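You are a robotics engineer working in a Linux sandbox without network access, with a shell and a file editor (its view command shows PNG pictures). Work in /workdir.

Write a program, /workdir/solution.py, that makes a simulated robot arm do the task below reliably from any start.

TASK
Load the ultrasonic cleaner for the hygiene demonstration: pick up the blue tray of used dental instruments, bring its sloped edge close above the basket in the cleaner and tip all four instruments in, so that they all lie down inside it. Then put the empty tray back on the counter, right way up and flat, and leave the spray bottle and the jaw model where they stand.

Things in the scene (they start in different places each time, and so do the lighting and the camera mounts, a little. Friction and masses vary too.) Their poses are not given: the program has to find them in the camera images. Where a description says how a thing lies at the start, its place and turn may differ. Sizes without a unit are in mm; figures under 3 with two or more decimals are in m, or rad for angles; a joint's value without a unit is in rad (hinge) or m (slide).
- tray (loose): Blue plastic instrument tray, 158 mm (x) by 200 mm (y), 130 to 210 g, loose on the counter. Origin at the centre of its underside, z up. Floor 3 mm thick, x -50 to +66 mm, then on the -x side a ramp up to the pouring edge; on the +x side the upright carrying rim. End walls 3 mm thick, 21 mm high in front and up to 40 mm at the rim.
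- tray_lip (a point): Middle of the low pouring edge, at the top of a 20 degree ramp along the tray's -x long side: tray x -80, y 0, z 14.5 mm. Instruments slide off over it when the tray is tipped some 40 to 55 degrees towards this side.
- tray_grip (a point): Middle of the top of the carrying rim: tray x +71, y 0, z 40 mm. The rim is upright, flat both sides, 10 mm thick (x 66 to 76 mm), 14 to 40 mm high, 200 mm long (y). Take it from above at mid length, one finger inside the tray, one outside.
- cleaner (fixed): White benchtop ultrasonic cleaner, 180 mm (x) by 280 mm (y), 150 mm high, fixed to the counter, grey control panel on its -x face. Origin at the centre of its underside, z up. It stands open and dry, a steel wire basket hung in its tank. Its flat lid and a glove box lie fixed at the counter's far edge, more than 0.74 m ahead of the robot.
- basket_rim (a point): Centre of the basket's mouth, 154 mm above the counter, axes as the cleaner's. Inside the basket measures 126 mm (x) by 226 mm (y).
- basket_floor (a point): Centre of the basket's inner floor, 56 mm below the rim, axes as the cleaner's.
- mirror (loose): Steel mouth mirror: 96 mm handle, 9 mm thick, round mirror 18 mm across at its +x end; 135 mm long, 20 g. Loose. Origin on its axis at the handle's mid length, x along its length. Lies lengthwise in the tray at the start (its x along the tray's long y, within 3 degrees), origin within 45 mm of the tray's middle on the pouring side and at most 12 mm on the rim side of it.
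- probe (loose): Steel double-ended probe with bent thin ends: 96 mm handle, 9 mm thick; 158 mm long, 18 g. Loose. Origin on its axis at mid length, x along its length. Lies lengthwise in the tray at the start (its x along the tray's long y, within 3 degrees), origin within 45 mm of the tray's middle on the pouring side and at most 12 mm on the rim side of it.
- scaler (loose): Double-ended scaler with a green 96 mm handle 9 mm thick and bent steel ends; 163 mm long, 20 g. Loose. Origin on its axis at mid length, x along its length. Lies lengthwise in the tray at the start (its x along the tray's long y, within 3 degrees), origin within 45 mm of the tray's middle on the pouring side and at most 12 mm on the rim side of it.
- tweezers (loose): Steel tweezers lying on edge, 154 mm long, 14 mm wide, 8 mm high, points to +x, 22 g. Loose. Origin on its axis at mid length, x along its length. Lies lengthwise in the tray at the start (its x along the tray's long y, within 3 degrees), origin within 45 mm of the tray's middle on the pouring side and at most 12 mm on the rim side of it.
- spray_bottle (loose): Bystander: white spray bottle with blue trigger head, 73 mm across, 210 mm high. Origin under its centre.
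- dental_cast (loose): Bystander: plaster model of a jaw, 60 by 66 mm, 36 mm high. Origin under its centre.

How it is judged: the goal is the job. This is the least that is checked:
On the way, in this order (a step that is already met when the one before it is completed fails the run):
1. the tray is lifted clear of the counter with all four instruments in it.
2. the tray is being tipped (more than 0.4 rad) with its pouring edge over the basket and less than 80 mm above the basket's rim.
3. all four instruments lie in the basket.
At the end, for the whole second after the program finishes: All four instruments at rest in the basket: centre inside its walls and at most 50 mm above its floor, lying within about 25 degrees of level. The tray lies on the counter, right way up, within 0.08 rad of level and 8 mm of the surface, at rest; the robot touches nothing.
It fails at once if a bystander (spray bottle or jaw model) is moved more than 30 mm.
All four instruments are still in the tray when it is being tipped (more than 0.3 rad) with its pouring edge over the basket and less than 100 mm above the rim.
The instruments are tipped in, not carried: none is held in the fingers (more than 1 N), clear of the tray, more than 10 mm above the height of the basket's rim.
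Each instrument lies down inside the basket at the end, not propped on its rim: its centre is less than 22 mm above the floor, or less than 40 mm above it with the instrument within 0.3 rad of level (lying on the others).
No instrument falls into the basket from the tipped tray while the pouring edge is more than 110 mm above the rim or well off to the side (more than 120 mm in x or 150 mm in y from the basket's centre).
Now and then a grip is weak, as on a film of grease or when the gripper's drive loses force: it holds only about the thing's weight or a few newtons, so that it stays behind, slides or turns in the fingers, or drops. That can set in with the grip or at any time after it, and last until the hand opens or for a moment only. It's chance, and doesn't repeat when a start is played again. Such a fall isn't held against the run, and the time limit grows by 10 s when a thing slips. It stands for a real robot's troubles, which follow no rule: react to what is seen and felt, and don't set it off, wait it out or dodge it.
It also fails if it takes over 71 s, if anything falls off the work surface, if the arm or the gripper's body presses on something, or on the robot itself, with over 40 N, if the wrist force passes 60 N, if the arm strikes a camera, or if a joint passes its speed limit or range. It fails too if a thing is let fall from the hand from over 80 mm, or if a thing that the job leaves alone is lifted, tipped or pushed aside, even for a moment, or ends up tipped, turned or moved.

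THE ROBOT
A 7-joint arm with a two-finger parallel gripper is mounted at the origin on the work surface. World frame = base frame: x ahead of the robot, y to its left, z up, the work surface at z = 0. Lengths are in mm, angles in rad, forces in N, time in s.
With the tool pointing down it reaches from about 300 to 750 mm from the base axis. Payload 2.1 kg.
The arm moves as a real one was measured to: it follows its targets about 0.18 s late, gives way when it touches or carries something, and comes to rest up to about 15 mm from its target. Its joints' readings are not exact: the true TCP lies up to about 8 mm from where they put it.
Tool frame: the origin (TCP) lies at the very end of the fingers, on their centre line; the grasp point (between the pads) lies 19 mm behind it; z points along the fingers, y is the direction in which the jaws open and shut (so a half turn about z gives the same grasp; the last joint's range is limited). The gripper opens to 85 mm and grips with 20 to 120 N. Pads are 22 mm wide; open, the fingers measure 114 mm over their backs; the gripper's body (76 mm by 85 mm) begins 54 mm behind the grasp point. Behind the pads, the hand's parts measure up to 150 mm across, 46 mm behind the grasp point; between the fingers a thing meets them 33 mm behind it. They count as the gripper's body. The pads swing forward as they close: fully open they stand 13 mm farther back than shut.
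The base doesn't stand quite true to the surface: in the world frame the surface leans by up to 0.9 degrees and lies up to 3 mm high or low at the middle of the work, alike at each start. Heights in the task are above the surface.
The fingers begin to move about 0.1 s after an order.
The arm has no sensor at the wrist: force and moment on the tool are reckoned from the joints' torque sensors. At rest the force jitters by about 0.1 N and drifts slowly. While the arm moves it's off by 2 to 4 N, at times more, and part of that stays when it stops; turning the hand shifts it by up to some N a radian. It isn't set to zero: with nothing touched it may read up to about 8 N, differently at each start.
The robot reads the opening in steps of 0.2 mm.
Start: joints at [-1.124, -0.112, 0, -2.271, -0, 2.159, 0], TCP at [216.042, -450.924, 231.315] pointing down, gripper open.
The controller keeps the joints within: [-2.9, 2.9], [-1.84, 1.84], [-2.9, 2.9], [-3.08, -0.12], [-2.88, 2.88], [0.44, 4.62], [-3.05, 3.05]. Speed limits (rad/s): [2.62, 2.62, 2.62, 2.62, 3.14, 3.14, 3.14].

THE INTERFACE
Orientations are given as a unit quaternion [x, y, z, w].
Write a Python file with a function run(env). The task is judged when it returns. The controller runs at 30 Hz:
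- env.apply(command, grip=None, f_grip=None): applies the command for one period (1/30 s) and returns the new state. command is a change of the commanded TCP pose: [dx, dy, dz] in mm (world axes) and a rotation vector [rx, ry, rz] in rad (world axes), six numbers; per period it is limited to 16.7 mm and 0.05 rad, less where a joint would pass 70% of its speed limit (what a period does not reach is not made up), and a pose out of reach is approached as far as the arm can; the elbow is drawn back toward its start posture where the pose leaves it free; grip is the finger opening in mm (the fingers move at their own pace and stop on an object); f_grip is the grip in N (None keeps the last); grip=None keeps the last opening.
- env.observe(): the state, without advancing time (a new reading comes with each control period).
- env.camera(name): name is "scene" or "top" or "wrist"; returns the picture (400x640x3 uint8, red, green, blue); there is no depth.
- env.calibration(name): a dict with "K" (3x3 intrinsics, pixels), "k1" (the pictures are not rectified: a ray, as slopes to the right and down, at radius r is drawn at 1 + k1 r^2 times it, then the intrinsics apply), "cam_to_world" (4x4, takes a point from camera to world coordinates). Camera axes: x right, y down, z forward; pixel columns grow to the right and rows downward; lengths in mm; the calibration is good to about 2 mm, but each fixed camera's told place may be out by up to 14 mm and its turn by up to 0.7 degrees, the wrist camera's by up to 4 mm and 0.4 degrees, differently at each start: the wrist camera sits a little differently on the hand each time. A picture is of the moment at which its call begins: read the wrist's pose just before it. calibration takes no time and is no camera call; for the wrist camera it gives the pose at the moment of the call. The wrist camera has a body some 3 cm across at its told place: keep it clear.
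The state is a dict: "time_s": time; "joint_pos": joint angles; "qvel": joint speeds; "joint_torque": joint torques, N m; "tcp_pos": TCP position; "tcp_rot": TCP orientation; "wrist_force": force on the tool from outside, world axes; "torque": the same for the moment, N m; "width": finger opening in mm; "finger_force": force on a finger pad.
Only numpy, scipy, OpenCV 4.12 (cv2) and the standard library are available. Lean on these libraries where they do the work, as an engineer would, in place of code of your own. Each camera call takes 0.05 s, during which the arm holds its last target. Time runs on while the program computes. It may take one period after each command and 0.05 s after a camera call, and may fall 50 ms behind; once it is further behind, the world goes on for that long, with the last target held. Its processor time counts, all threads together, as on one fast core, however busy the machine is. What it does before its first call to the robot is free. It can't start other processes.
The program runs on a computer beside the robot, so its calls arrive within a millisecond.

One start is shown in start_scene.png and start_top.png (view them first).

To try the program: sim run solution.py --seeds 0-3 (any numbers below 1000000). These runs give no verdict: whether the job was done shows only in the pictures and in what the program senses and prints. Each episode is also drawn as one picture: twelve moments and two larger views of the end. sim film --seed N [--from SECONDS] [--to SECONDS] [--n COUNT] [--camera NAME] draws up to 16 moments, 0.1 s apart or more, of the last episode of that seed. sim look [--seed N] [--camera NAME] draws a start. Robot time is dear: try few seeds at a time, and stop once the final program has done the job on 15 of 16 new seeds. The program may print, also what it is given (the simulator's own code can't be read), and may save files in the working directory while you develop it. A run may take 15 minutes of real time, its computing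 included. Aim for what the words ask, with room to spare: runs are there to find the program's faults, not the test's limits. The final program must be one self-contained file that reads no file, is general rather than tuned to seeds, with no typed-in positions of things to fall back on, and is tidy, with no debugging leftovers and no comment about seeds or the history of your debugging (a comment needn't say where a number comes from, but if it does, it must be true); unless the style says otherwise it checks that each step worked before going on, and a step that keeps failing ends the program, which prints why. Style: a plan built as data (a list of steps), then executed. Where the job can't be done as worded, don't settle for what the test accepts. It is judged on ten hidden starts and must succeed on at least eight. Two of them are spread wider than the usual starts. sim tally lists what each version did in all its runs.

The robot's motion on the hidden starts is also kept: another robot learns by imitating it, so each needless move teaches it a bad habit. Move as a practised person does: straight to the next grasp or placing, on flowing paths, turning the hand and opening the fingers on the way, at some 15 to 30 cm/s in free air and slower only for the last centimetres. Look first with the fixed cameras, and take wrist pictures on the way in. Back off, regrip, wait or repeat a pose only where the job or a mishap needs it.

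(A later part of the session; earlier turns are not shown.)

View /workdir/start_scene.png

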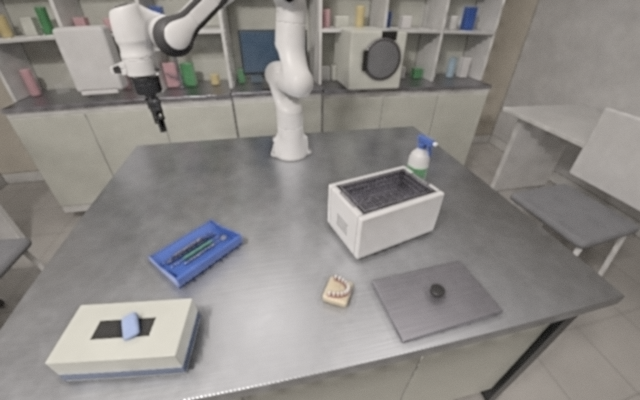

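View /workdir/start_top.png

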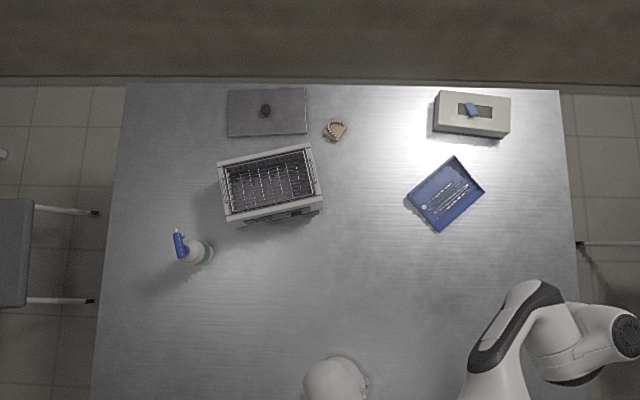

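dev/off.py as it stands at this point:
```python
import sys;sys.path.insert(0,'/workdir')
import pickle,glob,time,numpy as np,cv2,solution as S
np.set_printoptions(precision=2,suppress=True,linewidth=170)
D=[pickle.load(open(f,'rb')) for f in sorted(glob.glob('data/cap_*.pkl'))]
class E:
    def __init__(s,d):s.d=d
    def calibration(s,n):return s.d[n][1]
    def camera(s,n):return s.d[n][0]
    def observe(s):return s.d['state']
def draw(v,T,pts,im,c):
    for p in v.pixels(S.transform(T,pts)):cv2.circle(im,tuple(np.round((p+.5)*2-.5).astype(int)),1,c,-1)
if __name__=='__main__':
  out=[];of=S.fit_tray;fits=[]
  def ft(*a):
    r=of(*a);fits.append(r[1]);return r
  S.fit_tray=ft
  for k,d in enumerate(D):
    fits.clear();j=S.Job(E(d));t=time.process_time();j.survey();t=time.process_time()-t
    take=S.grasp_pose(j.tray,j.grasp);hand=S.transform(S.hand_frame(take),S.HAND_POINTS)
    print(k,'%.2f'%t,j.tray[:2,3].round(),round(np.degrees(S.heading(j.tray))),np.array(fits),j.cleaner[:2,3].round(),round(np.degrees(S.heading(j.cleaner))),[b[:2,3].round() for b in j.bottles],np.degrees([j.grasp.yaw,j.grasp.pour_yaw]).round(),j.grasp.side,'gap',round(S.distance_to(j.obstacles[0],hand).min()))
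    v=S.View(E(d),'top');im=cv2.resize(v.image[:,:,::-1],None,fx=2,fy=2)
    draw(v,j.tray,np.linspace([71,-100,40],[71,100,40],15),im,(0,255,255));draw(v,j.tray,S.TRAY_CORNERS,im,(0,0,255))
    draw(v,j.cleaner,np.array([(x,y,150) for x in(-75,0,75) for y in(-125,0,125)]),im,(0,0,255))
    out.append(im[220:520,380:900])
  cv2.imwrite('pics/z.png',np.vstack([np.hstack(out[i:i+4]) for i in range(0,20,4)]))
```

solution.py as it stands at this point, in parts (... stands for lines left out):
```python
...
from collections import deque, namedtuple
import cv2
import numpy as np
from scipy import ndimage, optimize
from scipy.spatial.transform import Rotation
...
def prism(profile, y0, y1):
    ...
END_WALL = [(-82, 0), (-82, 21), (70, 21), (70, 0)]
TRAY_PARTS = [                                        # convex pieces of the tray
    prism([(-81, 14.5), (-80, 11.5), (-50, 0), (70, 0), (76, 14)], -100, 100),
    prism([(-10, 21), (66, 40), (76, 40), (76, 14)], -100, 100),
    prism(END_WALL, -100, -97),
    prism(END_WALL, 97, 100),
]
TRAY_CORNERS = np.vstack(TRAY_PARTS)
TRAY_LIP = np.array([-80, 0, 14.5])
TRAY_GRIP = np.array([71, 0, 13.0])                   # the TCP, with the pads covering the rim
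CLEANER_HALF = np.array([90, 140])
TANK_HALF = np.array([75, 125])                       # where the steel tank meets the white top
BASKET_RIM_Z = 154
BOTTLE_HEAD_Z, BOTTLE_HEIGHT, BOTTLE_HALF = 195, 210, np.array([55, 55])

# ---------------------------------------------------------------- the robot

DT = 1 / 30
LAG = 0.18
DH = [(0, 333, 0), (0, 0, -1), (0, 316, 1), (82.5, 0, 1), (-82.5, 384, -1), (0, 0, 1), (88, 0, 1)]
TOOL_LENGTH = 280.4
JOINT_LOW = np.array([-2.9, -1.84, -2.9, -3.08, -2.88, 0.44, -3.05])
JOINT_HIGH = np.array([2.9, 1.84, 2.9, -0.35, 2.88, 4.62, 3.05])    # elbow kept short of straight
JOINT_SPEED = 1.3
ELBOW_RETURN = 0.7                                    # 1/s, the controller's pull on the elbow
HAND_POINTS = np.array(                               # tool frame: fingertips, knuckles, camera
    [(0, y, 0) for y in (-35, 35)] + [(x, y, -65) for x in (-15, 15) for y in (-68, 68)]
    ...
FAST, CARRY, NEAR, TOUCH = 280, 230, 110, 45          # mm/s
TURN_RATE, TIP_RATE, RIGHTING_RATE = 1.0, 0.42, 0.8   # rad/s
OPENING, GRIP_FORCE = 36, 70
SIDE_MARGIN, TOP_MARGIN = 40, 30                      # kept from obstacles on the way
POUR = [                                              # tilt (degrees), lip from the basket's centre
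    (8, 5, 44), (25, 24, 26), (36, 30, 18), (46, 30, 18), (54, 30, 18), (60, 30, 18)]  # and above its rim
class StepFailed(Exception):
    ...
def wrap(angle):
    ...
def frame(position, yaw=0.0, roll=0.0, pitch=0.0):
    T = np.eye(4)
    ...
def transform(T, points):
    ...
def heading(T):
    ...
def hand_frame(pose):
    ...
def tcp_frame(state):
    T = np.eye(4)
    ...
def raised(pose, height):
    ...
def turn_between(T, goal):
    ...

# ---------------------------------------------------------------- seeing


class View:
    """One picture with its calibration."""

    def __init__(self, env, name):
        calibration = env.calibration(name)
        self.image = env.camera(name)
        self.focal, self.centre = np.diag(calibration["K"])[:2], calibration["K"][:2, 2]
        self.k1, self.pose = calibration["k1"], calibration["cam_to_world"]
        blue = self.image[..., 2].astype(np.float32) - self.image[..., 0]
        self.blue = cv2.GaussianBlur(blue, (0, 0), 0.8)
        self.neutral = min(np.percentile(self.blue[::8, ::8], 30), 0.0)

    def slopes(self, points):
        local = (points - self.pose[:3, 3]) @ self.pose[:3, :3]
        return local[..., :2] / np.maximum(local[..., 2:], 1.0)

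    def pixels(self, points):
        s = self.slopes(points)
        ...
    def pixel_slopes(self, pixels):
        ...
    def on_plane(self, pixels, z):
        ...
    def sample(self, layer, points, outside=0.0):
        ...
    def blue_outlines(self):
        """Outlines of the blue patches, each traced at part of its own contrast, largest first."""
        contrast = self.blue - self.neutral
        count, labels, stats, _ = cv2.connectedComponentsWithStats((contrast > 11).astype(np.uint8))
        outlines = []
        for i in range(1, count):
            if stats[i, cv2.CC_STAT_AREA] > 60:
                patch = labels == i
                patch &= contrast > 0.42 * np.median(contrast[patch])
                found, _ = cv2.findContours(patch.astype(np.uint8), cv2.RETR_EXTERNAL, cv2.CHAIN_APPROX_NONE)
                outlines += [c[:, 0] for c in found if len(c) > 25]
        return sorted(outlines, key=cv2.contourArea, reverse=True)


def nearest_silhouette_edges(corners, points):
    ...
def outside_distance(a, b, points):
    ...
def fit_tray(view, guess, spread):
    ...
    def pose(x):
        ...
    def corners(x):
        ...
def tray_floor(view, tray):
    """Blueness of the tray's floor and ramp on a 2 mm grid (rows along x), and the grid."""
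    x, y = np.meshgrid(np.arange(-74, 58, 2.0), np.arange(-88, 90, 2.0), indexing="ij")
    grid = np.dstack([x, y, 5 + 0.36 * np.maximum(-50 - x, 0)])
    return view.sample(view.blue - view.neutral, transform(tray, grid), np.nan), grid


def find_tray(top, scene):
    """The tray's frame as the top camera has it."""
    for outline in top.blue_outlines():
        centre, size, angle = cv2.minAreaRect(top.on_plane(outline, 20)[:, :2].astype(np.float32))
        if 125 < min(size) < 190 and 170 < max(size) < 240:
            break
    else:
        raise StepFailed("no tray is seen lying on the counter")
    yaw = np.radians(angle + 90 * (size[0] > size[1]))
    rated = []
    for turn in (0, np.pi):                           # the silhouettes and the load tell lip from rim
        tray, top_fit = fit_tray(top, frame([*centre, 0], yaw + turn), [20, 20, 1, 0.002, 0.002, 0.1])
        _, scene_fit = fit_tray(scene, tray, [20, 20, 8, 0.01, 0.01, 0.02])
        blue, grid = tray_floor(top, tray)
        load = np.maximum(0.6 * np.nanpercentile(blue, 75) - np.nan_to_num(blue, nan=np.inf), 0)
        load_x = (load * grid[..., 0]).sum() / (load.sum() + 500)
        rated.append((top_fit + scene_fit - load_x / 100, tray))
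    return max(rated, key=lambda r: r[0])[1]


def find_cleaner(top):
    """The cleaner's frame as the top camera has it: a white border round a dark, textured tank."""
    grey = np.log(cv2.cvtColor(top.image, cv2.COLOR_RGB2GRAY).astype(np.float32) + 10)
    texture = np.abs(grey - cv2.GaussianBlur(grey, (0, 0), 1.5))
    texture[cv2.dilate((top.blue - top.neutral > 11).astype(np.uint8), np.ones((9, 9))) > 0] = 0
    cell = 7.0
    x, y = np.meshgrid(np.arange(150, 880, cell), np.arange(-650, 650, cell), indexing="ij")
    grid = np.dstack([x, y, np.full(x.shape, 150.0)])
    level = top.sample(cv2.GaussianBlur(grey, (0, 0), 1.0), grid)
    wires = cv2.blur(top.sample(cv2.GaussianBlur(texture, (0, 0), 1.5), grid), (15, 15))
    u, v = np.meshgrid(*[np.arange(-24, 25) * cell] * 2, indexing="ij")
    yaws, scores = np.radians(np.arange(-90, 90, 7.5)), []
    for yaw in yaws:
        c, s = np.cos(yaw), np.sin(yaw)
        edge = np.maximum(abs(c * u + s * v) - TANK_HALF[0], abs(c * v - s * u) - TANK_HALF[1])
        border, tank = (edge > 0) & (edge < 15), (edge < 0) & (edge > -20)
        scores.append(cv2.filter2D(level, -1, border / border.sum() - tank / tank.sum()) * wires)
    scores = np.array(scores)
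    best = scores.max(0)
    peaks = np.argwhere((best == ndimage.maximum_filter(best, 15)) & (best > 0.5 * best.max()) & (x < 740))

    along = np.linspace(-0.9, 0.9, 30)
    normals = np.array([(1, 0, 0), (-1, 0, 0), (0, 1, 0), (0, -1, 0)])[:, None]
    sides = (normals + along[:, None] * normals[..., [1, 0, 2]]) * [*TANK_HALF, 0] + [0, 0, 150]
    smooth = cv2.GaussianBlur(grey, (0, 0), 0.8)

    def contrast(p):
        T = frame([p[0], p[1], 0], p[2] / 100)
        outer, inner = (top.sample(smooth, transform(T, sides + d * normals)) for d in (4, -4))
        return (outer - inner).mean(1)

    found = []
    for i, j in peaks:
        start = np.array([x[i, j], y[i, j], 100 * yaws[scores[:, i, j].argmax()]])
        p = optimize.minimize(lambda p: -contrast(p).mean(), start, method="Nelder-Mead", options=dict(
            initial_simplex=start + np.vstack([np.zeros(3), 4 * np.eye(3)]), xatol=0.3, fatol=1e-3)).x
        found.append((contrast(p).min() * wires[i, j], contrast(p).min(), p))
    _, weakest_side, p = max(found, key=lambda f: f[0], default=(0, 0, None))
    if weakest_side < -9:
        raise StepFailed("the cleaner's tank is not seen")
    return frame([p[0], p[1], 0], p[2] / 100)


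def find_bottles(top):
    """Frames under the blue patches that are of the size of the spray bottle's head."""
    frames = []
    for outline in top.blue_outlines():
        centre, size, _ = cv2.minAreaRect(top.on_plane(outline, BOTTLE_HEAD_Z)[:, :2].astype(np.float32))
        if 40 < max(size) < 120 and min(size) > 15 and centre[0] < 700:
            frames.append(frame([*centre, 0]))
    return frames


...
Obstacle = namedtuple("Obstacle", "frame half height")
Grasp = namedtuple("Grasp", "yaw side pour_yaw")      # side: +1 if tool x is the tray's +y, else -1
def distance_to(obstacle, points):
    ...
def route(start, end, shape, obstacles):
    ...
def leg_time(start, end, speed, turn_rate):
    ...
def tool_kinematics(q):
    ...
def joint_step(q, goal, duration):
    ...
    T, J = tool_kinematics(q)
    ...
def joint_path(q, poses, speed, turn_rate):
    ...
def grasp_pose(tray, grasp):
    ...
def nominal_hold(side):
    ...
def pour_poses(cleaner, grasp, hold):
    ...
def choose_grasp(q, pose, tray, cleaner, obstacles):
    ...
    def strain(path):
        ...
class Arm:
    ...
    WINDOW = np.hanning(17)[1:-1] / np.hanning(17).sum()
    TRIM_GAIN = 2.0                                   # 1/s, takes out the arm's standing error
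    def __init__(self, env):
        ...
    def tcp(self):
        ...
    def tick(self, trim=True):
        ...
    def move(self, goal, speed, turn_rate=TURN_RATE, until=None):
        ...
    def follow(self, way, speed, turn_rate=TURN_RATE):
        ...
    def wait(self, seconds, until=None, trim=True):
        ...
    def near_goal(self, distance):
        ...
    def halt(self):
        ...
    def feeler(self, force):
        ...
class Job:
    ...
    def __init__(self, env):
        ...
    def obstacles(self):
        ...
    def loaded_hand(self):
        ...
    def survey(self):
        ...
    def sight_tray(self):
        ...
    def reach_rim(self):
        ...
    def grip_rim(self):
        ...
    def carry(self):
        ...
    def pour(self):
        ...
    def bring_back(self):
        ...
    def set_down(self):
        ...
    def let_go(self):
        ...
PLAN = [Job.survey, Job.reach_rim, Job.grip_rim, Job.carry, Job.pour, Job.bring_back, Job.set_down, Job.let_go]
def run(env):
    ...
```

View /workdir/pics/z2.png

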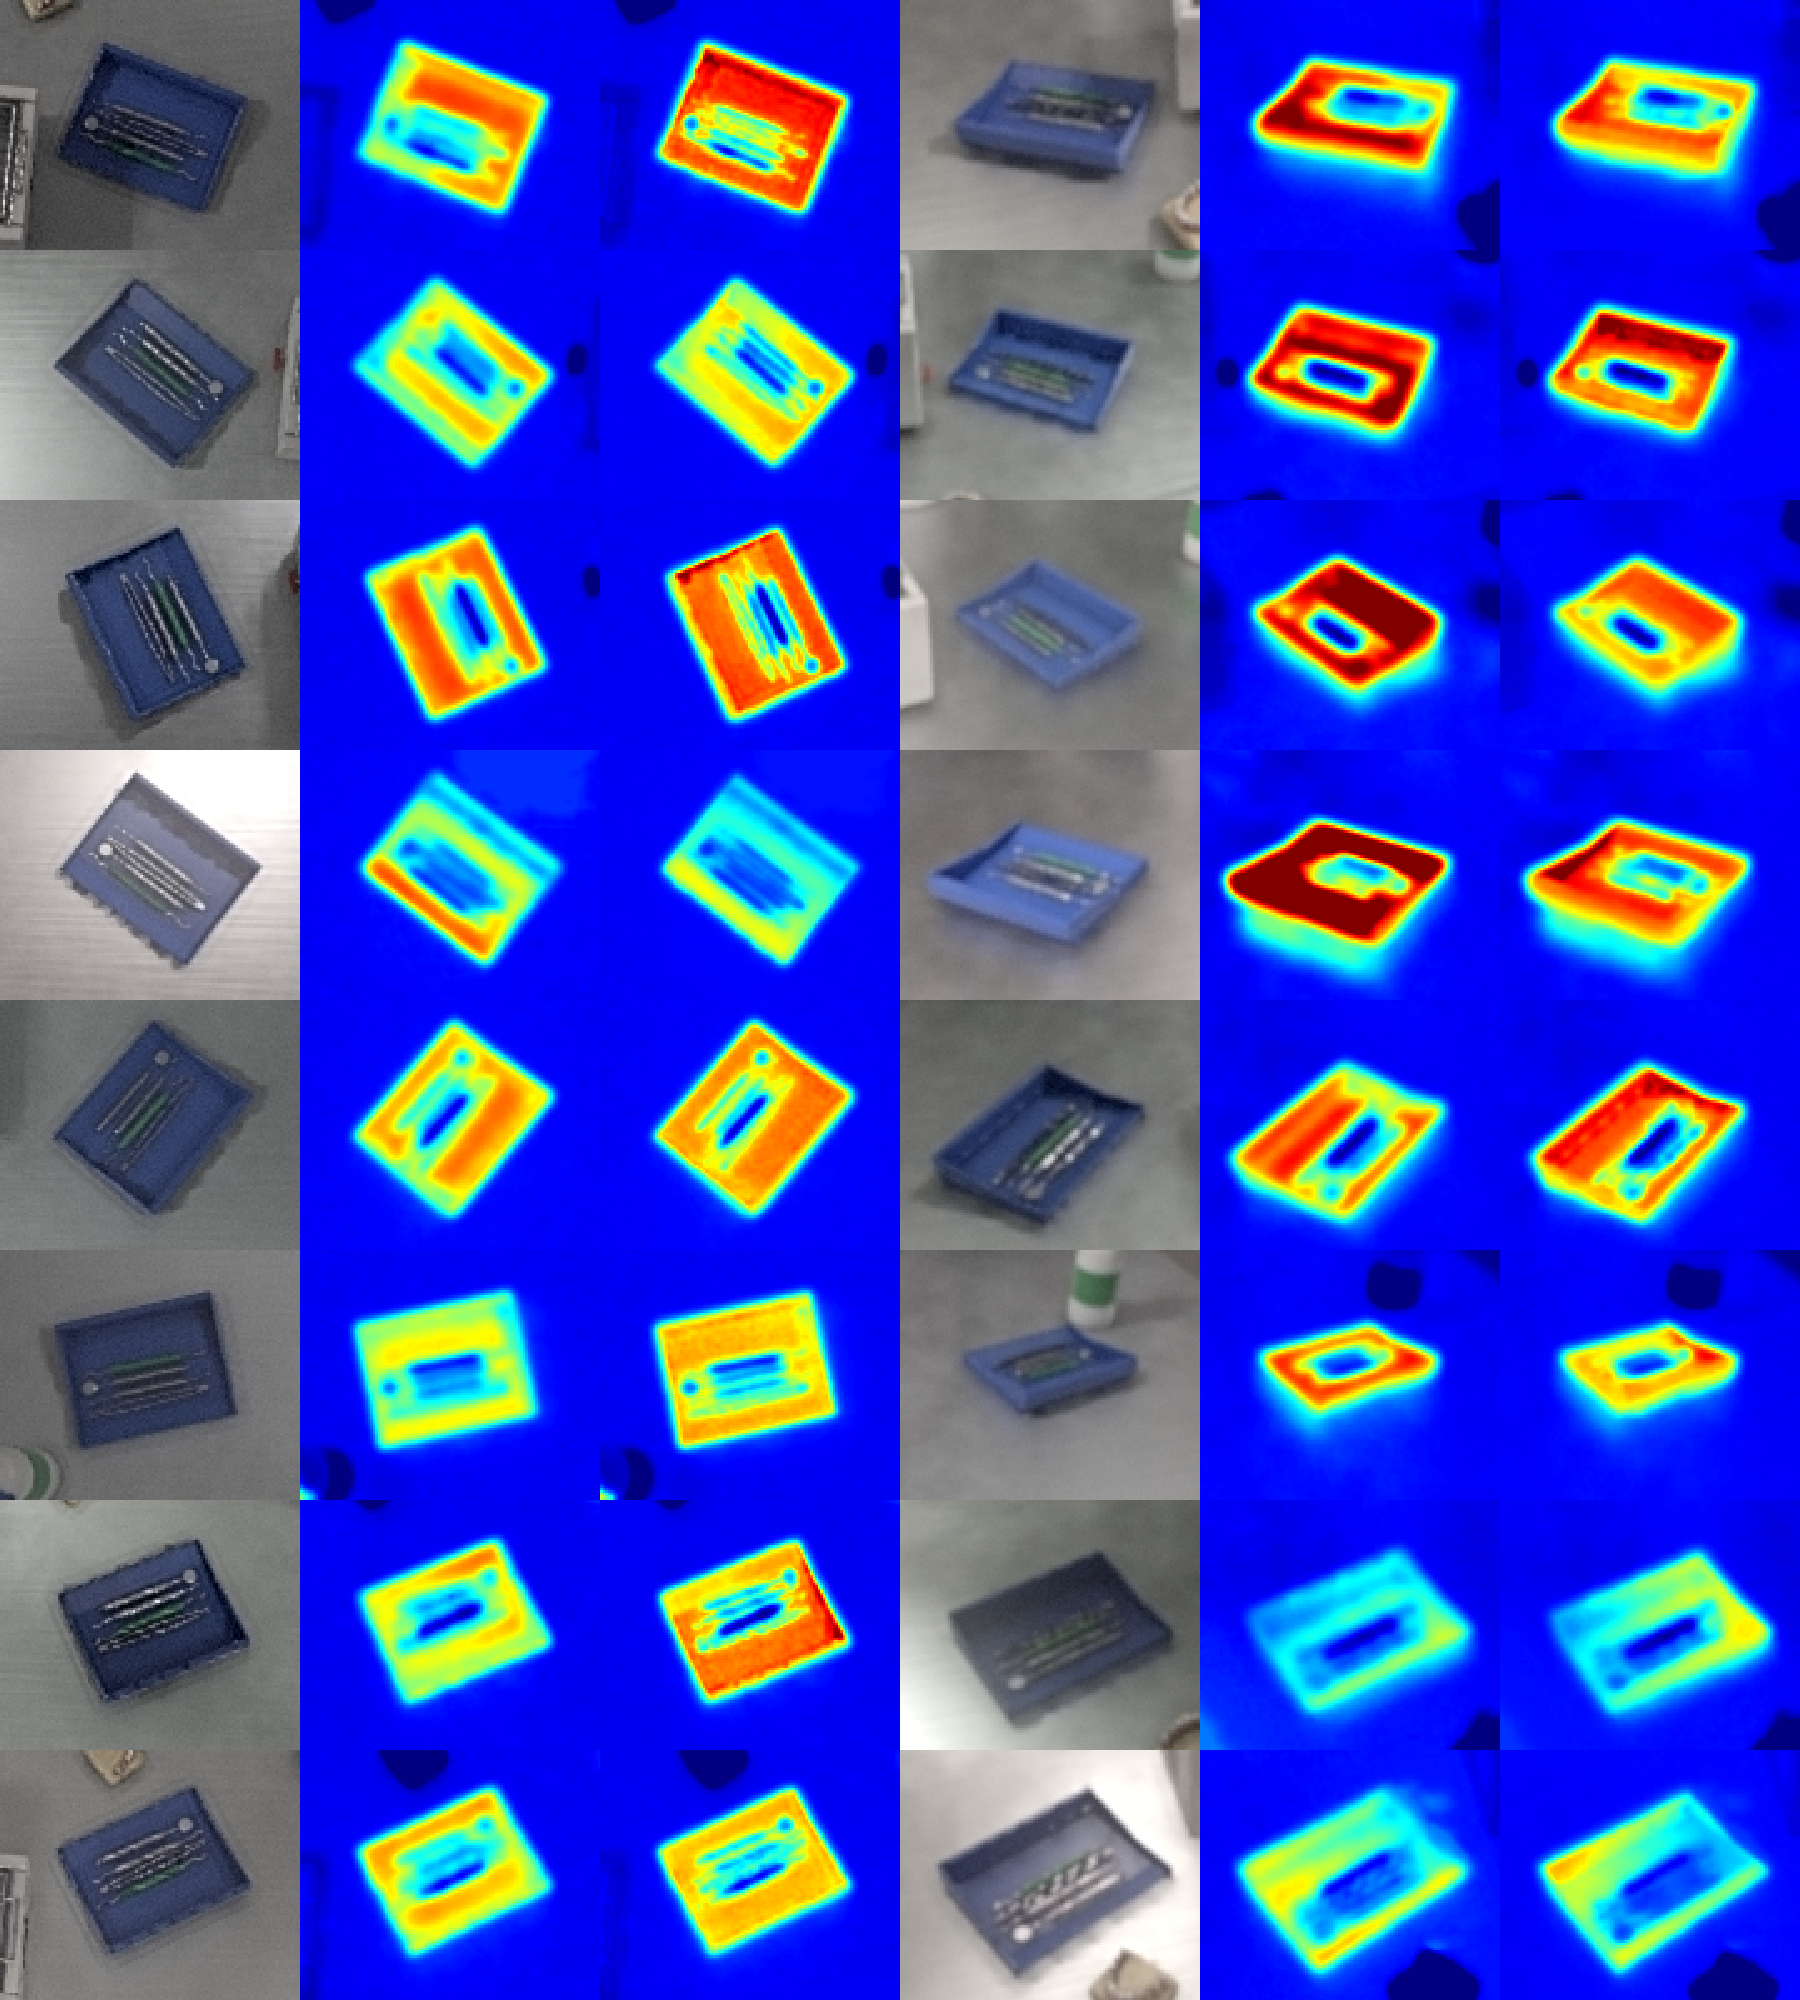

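```bash
cd /workdir; cat > dev/ed1.py <<'E'
import re
s=open('solution.py').read()
def between(a,b,new):
    global s
    i=s.index(a);j=s.index(b,i);s=s[:i]+new+s[j:]
between('        blue = self.image[..., 2]','    def slopes','''        colour = cv2.GaussianBlur(self.image.astype(np.float32), (0, 0), 0.7)
        some = colour[100::6, ::6].reshape(-1, 3) + 1
        tint = some / some.mean(1, keepdims=True)
        white = np.median(tint[np.ptp(tint, axis=1) < 0.25], axis=0) if white is None else white
        red, green, blue = (colour[..., i] / white[i] for i in range(3))
        self.white, self.blue = white, (blue - np.maximum(red, green)) / (blue + 20)

''')
s=s.replace('def __init__(self, env, name):','def __init__(self, env, name, white=None):')
between('        contrast = self.blue - self.neutral','        return sorted(outlines','''        count, labels, stats, _ = cv2.connectedComponentsWithStats((self.blue > BLUE).astype(np.uint8))
        outlines = []
        for i, (left, upper, width, height, area) in enumerate(stats[1:], 1):
            if area > 60:
                box = np.s_[upper:upper + height, left:left + width]
                patch, blue = labels[box] == i, self.blue[box]
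                patch &= blue > 0.42 * np.median(blue[patch])
                found, _ = cv2.findContours(patch.astype(np.uint8), cv2.RETR_EXTERNAL, cv2.CHAIN_APPROX_NONE)
                outlines += [c[:, 0] + (left, upper) for c in found if len(c) > 25]
''')
s=s.replace('count, labels, stats, _ = cv2.conn','_, labels, stats, _ = cv2.conn')
s=s.replace('view.blue - view.neutral','view.blue').replace('TANK_HALF = np.array([75, 125])','TANK_HALF = np.array([73, 122])')
s=s.replace('CLEANER_HALF =','BLUE = 0.06                                           # least blueness of blue plastic in a picture\nCLEANER_HALF =',1)
between('        load = np.maximum(0.6','    return max(rated','''        load = np.nan_to_num(np.maximum(0.75 - blue / np.nanpercentile(blue, 85, axis=1, keepdims=True), 0))
        load_x = (load * grid[..., 0]).sum() / (load.sum() + 50)
        rated.append((top_fit + scene_fit - load_x / 30, tray))
        print('   ',round(top_fit,2),round(scene_fit,2),round(load_x),end='')
''')
between('def find_cleaner','def find_bottles','''def find_cleaner(top):
    """The cleaner's frame as the top camera has it: a dark tank with a white border on all sides."""
    grey = np.log(cv2.cvtColor(top.image, cv2.COLOR_RGB2GRAY).astype(np.float32) + 10)
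    grey = cv2.GaussianBlur(cv2.morphologyEx(grey, cv2.MORPH_OPEN, np.ones((3, 3))), (0, 0), 0.7)   # no glints
    normals = np.array([(1, 0, 0), (-1, 0, 0), (0, 1, 0), (0, -1, 0)])[:, None]
    along = np.r_[np.linspace(-0.9, -0.5, 8), np.linspace(0.5, 0.9, 8)]                            # no handles
    edge = ((normals + along[:, None] * normals[..., [1, 0, 2]]) * [*TANK_HALF, 0] + [0, 0, 150]).reshape(8, 8, 3)
    outward = np.repeat(normals, 2, axis=0)

    cell = 5.0
    x, y = np.meshgrid(np.arange(50, 950, cell), np.arange(-700, 700, cell), indexing="ij")
    plan = top.sample(grey, np.dstack([x, y, np.full(x.shape, 150.0)]))
    plan = cv2.GaussianBlur(plan, (0, 0), 0.8)
    reach = 32                                        # cells from the centre that the border can take up
    rows, columns = np.array(plan.shape) - 2 * reach
    best, best_yaw = np.full((rows, columns), -1.0), np.zeros((rows, columns))
    for yaw in np.radians(np.arange(-90, 90, 4)):
        outer, inner = (reach + np.rint(transform(frame(0, yaw), edge + d * outward)[:, 1::3, :2] / cell).astype(int)
                        for d in (8, -8))
        score = np.min([sum(plan[i:i + rows, j:j + columns] - plan[k:k + rows, m:m + columns]
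                            for (i, j), (k, m) in zip(*stretch)) for stretch in zip(outer, inner)], axis=0)
        best_yaw[score > best] = yaw
        best = np.maximum(best, score)
    x, y = x[reach:-reach, reach:-reach], y[reach:-reach, reach:-reach]
    best[x > FAR_EDGE] = -1
    best[top.sample(cv2.blur(top.blue, (25, 25)), np.dstack([x, y, np.full(x.shape, 150.0)])) > BLUE] = -1
    peak = np.unravel_index(best.argmax(), best.shape)
    print('  cl',best[peak].round(2),best[np.hypot(x-x[peak],y-y[peak])>40].max().round(2),end=' ')

    def contrast(p):
        T = frame([p[0], p[1], 0], p[2] / 100)
        outer, inner = (top.sample(grey, transform(T, edge + d * outward)) for d in (4, -4))
        return (outer - inner).mean(1)

    start = np.array([x[peak], y[peak], 100 * best_yaw[peak]])
    p = optimize.minimize(lambda p: -contrast(p).mean(), start, method="Nelder-Mead", options=dict(
        initial_simplex=start + np.vstack([np.zeros(3), 3 * np.eye(3)]), xatol=0.3, fatol=1e-3)).x
    print(contrast(p).min().round(2),(p-start).round())
    if contrast(p).min() < 0.03:
        raise StepFailed("the cleaner's tank is not seen")
    return frame([p[0], p[1], 0], p[2] / 100)


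''')
s=s.replace('BASKET_RIM_Z = 154\n','BASKET_RIM_Z = 154\nFAR_EDGE = 740                                        # beyond it lie only the lid and the glove box\n').replace('centre[0] < 700','centre[0] < FAR_EDGE')
open('solution.py','w').write(s)
E
python3 dev/ed1.py; sed -i 's/,np.array(fits)//' dev/off.py; python3 dev/off.py
```

View /workdir/pics/z.png

```text
    0.88 0.87 -22    0.73 0.71 19  cl 1.8 0.16 0.59 [ 1.  4. -1.]
0 0.22 [ 566. -211.] 38 [556. 199.] -14 [array([315., 471.])] [-52.  76.] -1 gap 130
    0.82 0.94 -4    0.6 0.55 0  cl 1.33 0.2 0.61 [ 3. -2. -2.]
1 0.19 [514. 160.] 38 [ 488. -192.] 13 [array([340., 451.])] [-52. -77.] -1 gap 187
    0.85 0.74 11    0.93 0.88 -13  cl 1.75 0.18 0.37 [2. 4. 0.]
2 0.23 [561. 238.] -110 [ 482. -221.] 2 [array([337., 438.])] [-20. -88.] 1 gap 181
    0.52 0.76 15    0.68 0.71 -21  cl 1.83 0.24 0.55 [ 3. -1. -3.]
3 0.22 [557. -97.] -28 [533. 204.] -12 [array([362., 480.])] [62. 78.] 1 gap 137
    0.94 0.92 -12    0.88 0.55 9  cl 1.95 0.18 0.68 [ 3. -0.  3.]
4 0.22 [ 504. -278.] 52 [558. 215.] -13 [array([299., 455.])] [-38.  77.] -1 gap 221
    0.85 0.88 -17    0.63 0.69 14  cl 2.0 0.11 0.76 [ 2.  2. -1.]
5 0.21 [510. 151.] 49 [ 472. -213.] -7 [array([313., 482.])] [-41. -97.] -1 gap 220
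    0.89 0.54 7    0.88 0.88 -9  cl 1.12 0.12 0.39 [-1.  2. -2.]
6 0.21 [ 633. -103.] -153 [534. 202.] -3 [array([305., 434.])] [-63. -93.] 1 gap 102
    0.87 0.54 6    0.88 0.43 -7  cl 1.63 0.27 0.64 [ 3.  2. -3.]
7 0.22 [418. 316.] -100 [ 498. -173.] -8 [array([277., 487.])] [170.  82.] -1 gap 200
    0.88 0.34 12    0.88 0.52 -14  cl 1.24 0.14 0.35 [ 2. -3. -4.]
8 0.23 [ 598. -137.] -156 [527. 242.] 8 [array([266., 426.])] [-66. -82.] 1 gap 166
    0.63 0.7 16    0.81 0.58 -20  cl 1.29 0.31 0.46 [-2. -2.  3.]
9 0.20 [486. 137.] -34 [ 548. -162.] 8 [array([381., 482.])] [ 56. -82.] 1 gap 26
    0.79 0.92 -9    0.83 0.62 6  cl 1.49 0.12 0.46 [ 0. -0.  1.]
10 0.22 [460. -67.] 69 [495. 215.] -13 [array([333., 467.])] [-21.  77.] -1 gap 3
    0.88 0.69 -5    0.89 0.42 4  cl 1.61 0.34 0.5 [ 2. -1. -1.]
11 0.21 [ 547. -153.] 120 [567. 194.] -11 [array([288., 414.])] [30. 79.] -1 gap 90
    0.89 0.77 11    0.91 0.38 -14  cl 1.24 0.23 0.45 [-0.  0.  0.]
12 0.20 [431. 280.] -36 [ 500. -220.] -10 [array([362., 454.])] [  54. -100.] 1 gap 209
    0.75 0.58 -17    0.86 0.47 14  cl 0.8 0.19 0.24 [ 4. -2. -2.]
13 0.21 [527. 147.] 139 [ 489. -157.] -7 [array([326., 468.])] [49. 83.] -1 gap 108
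    0.81 0.4 -22    0.78 0.28 19  cl 1.48 0.32 0.65 [ 3. -3.  1.]
14 0.20 [474. 140.] 117 [ 528. -188.] 11 [array([346., 448.])] [ 27. -79.] -1 gap 190
    0.63 0.5 8    0.84 0.36 -13  cl 1.24 0.2 0.33 [ 1. -2.  2.]
15 0.17 [ 480. -237.] -37 [551. 243.] -13 [array([302., 415.])] [53. 77.] 1 gap 330
    0.8 0.89 -17    0.62 0.69 14  cl 1.42 0.28 0.64 [3. 2. 3.]
16 0.18 [499.  95.] 74 [ 518. -258.] -4 [array([341., 417.])] [-16. -94.] -1 gap 210
    0.64 0.41 10    0.84 0.8 -13  cl 1.59 0.12 0.57 [ 1. -3.  4.]
17 0.18 [ 508. -195.] -130 [546. 202.] -4 [array([275., 420.])] [-40. -94.] 1 gap 252
    0.91 0.61 5    0.85 0.89 -6  cl 1.3 0.3 0.42 [-1. -0. -4.]
18 0.18 [450. 288.] -123 [ 559. -190.] -12 [array([261., 421.])] [147.  78.] -1 gap 200
    0.91 0.5 -3    0.68 0.67 0  cl 1.48 0.34 0.6 [ 0.  1. -4.]
19 0.17 [447. 338.] 13 [ 510. -169.] -12 [array([307., 466.])] [103.  70.] 1 gap 278
```

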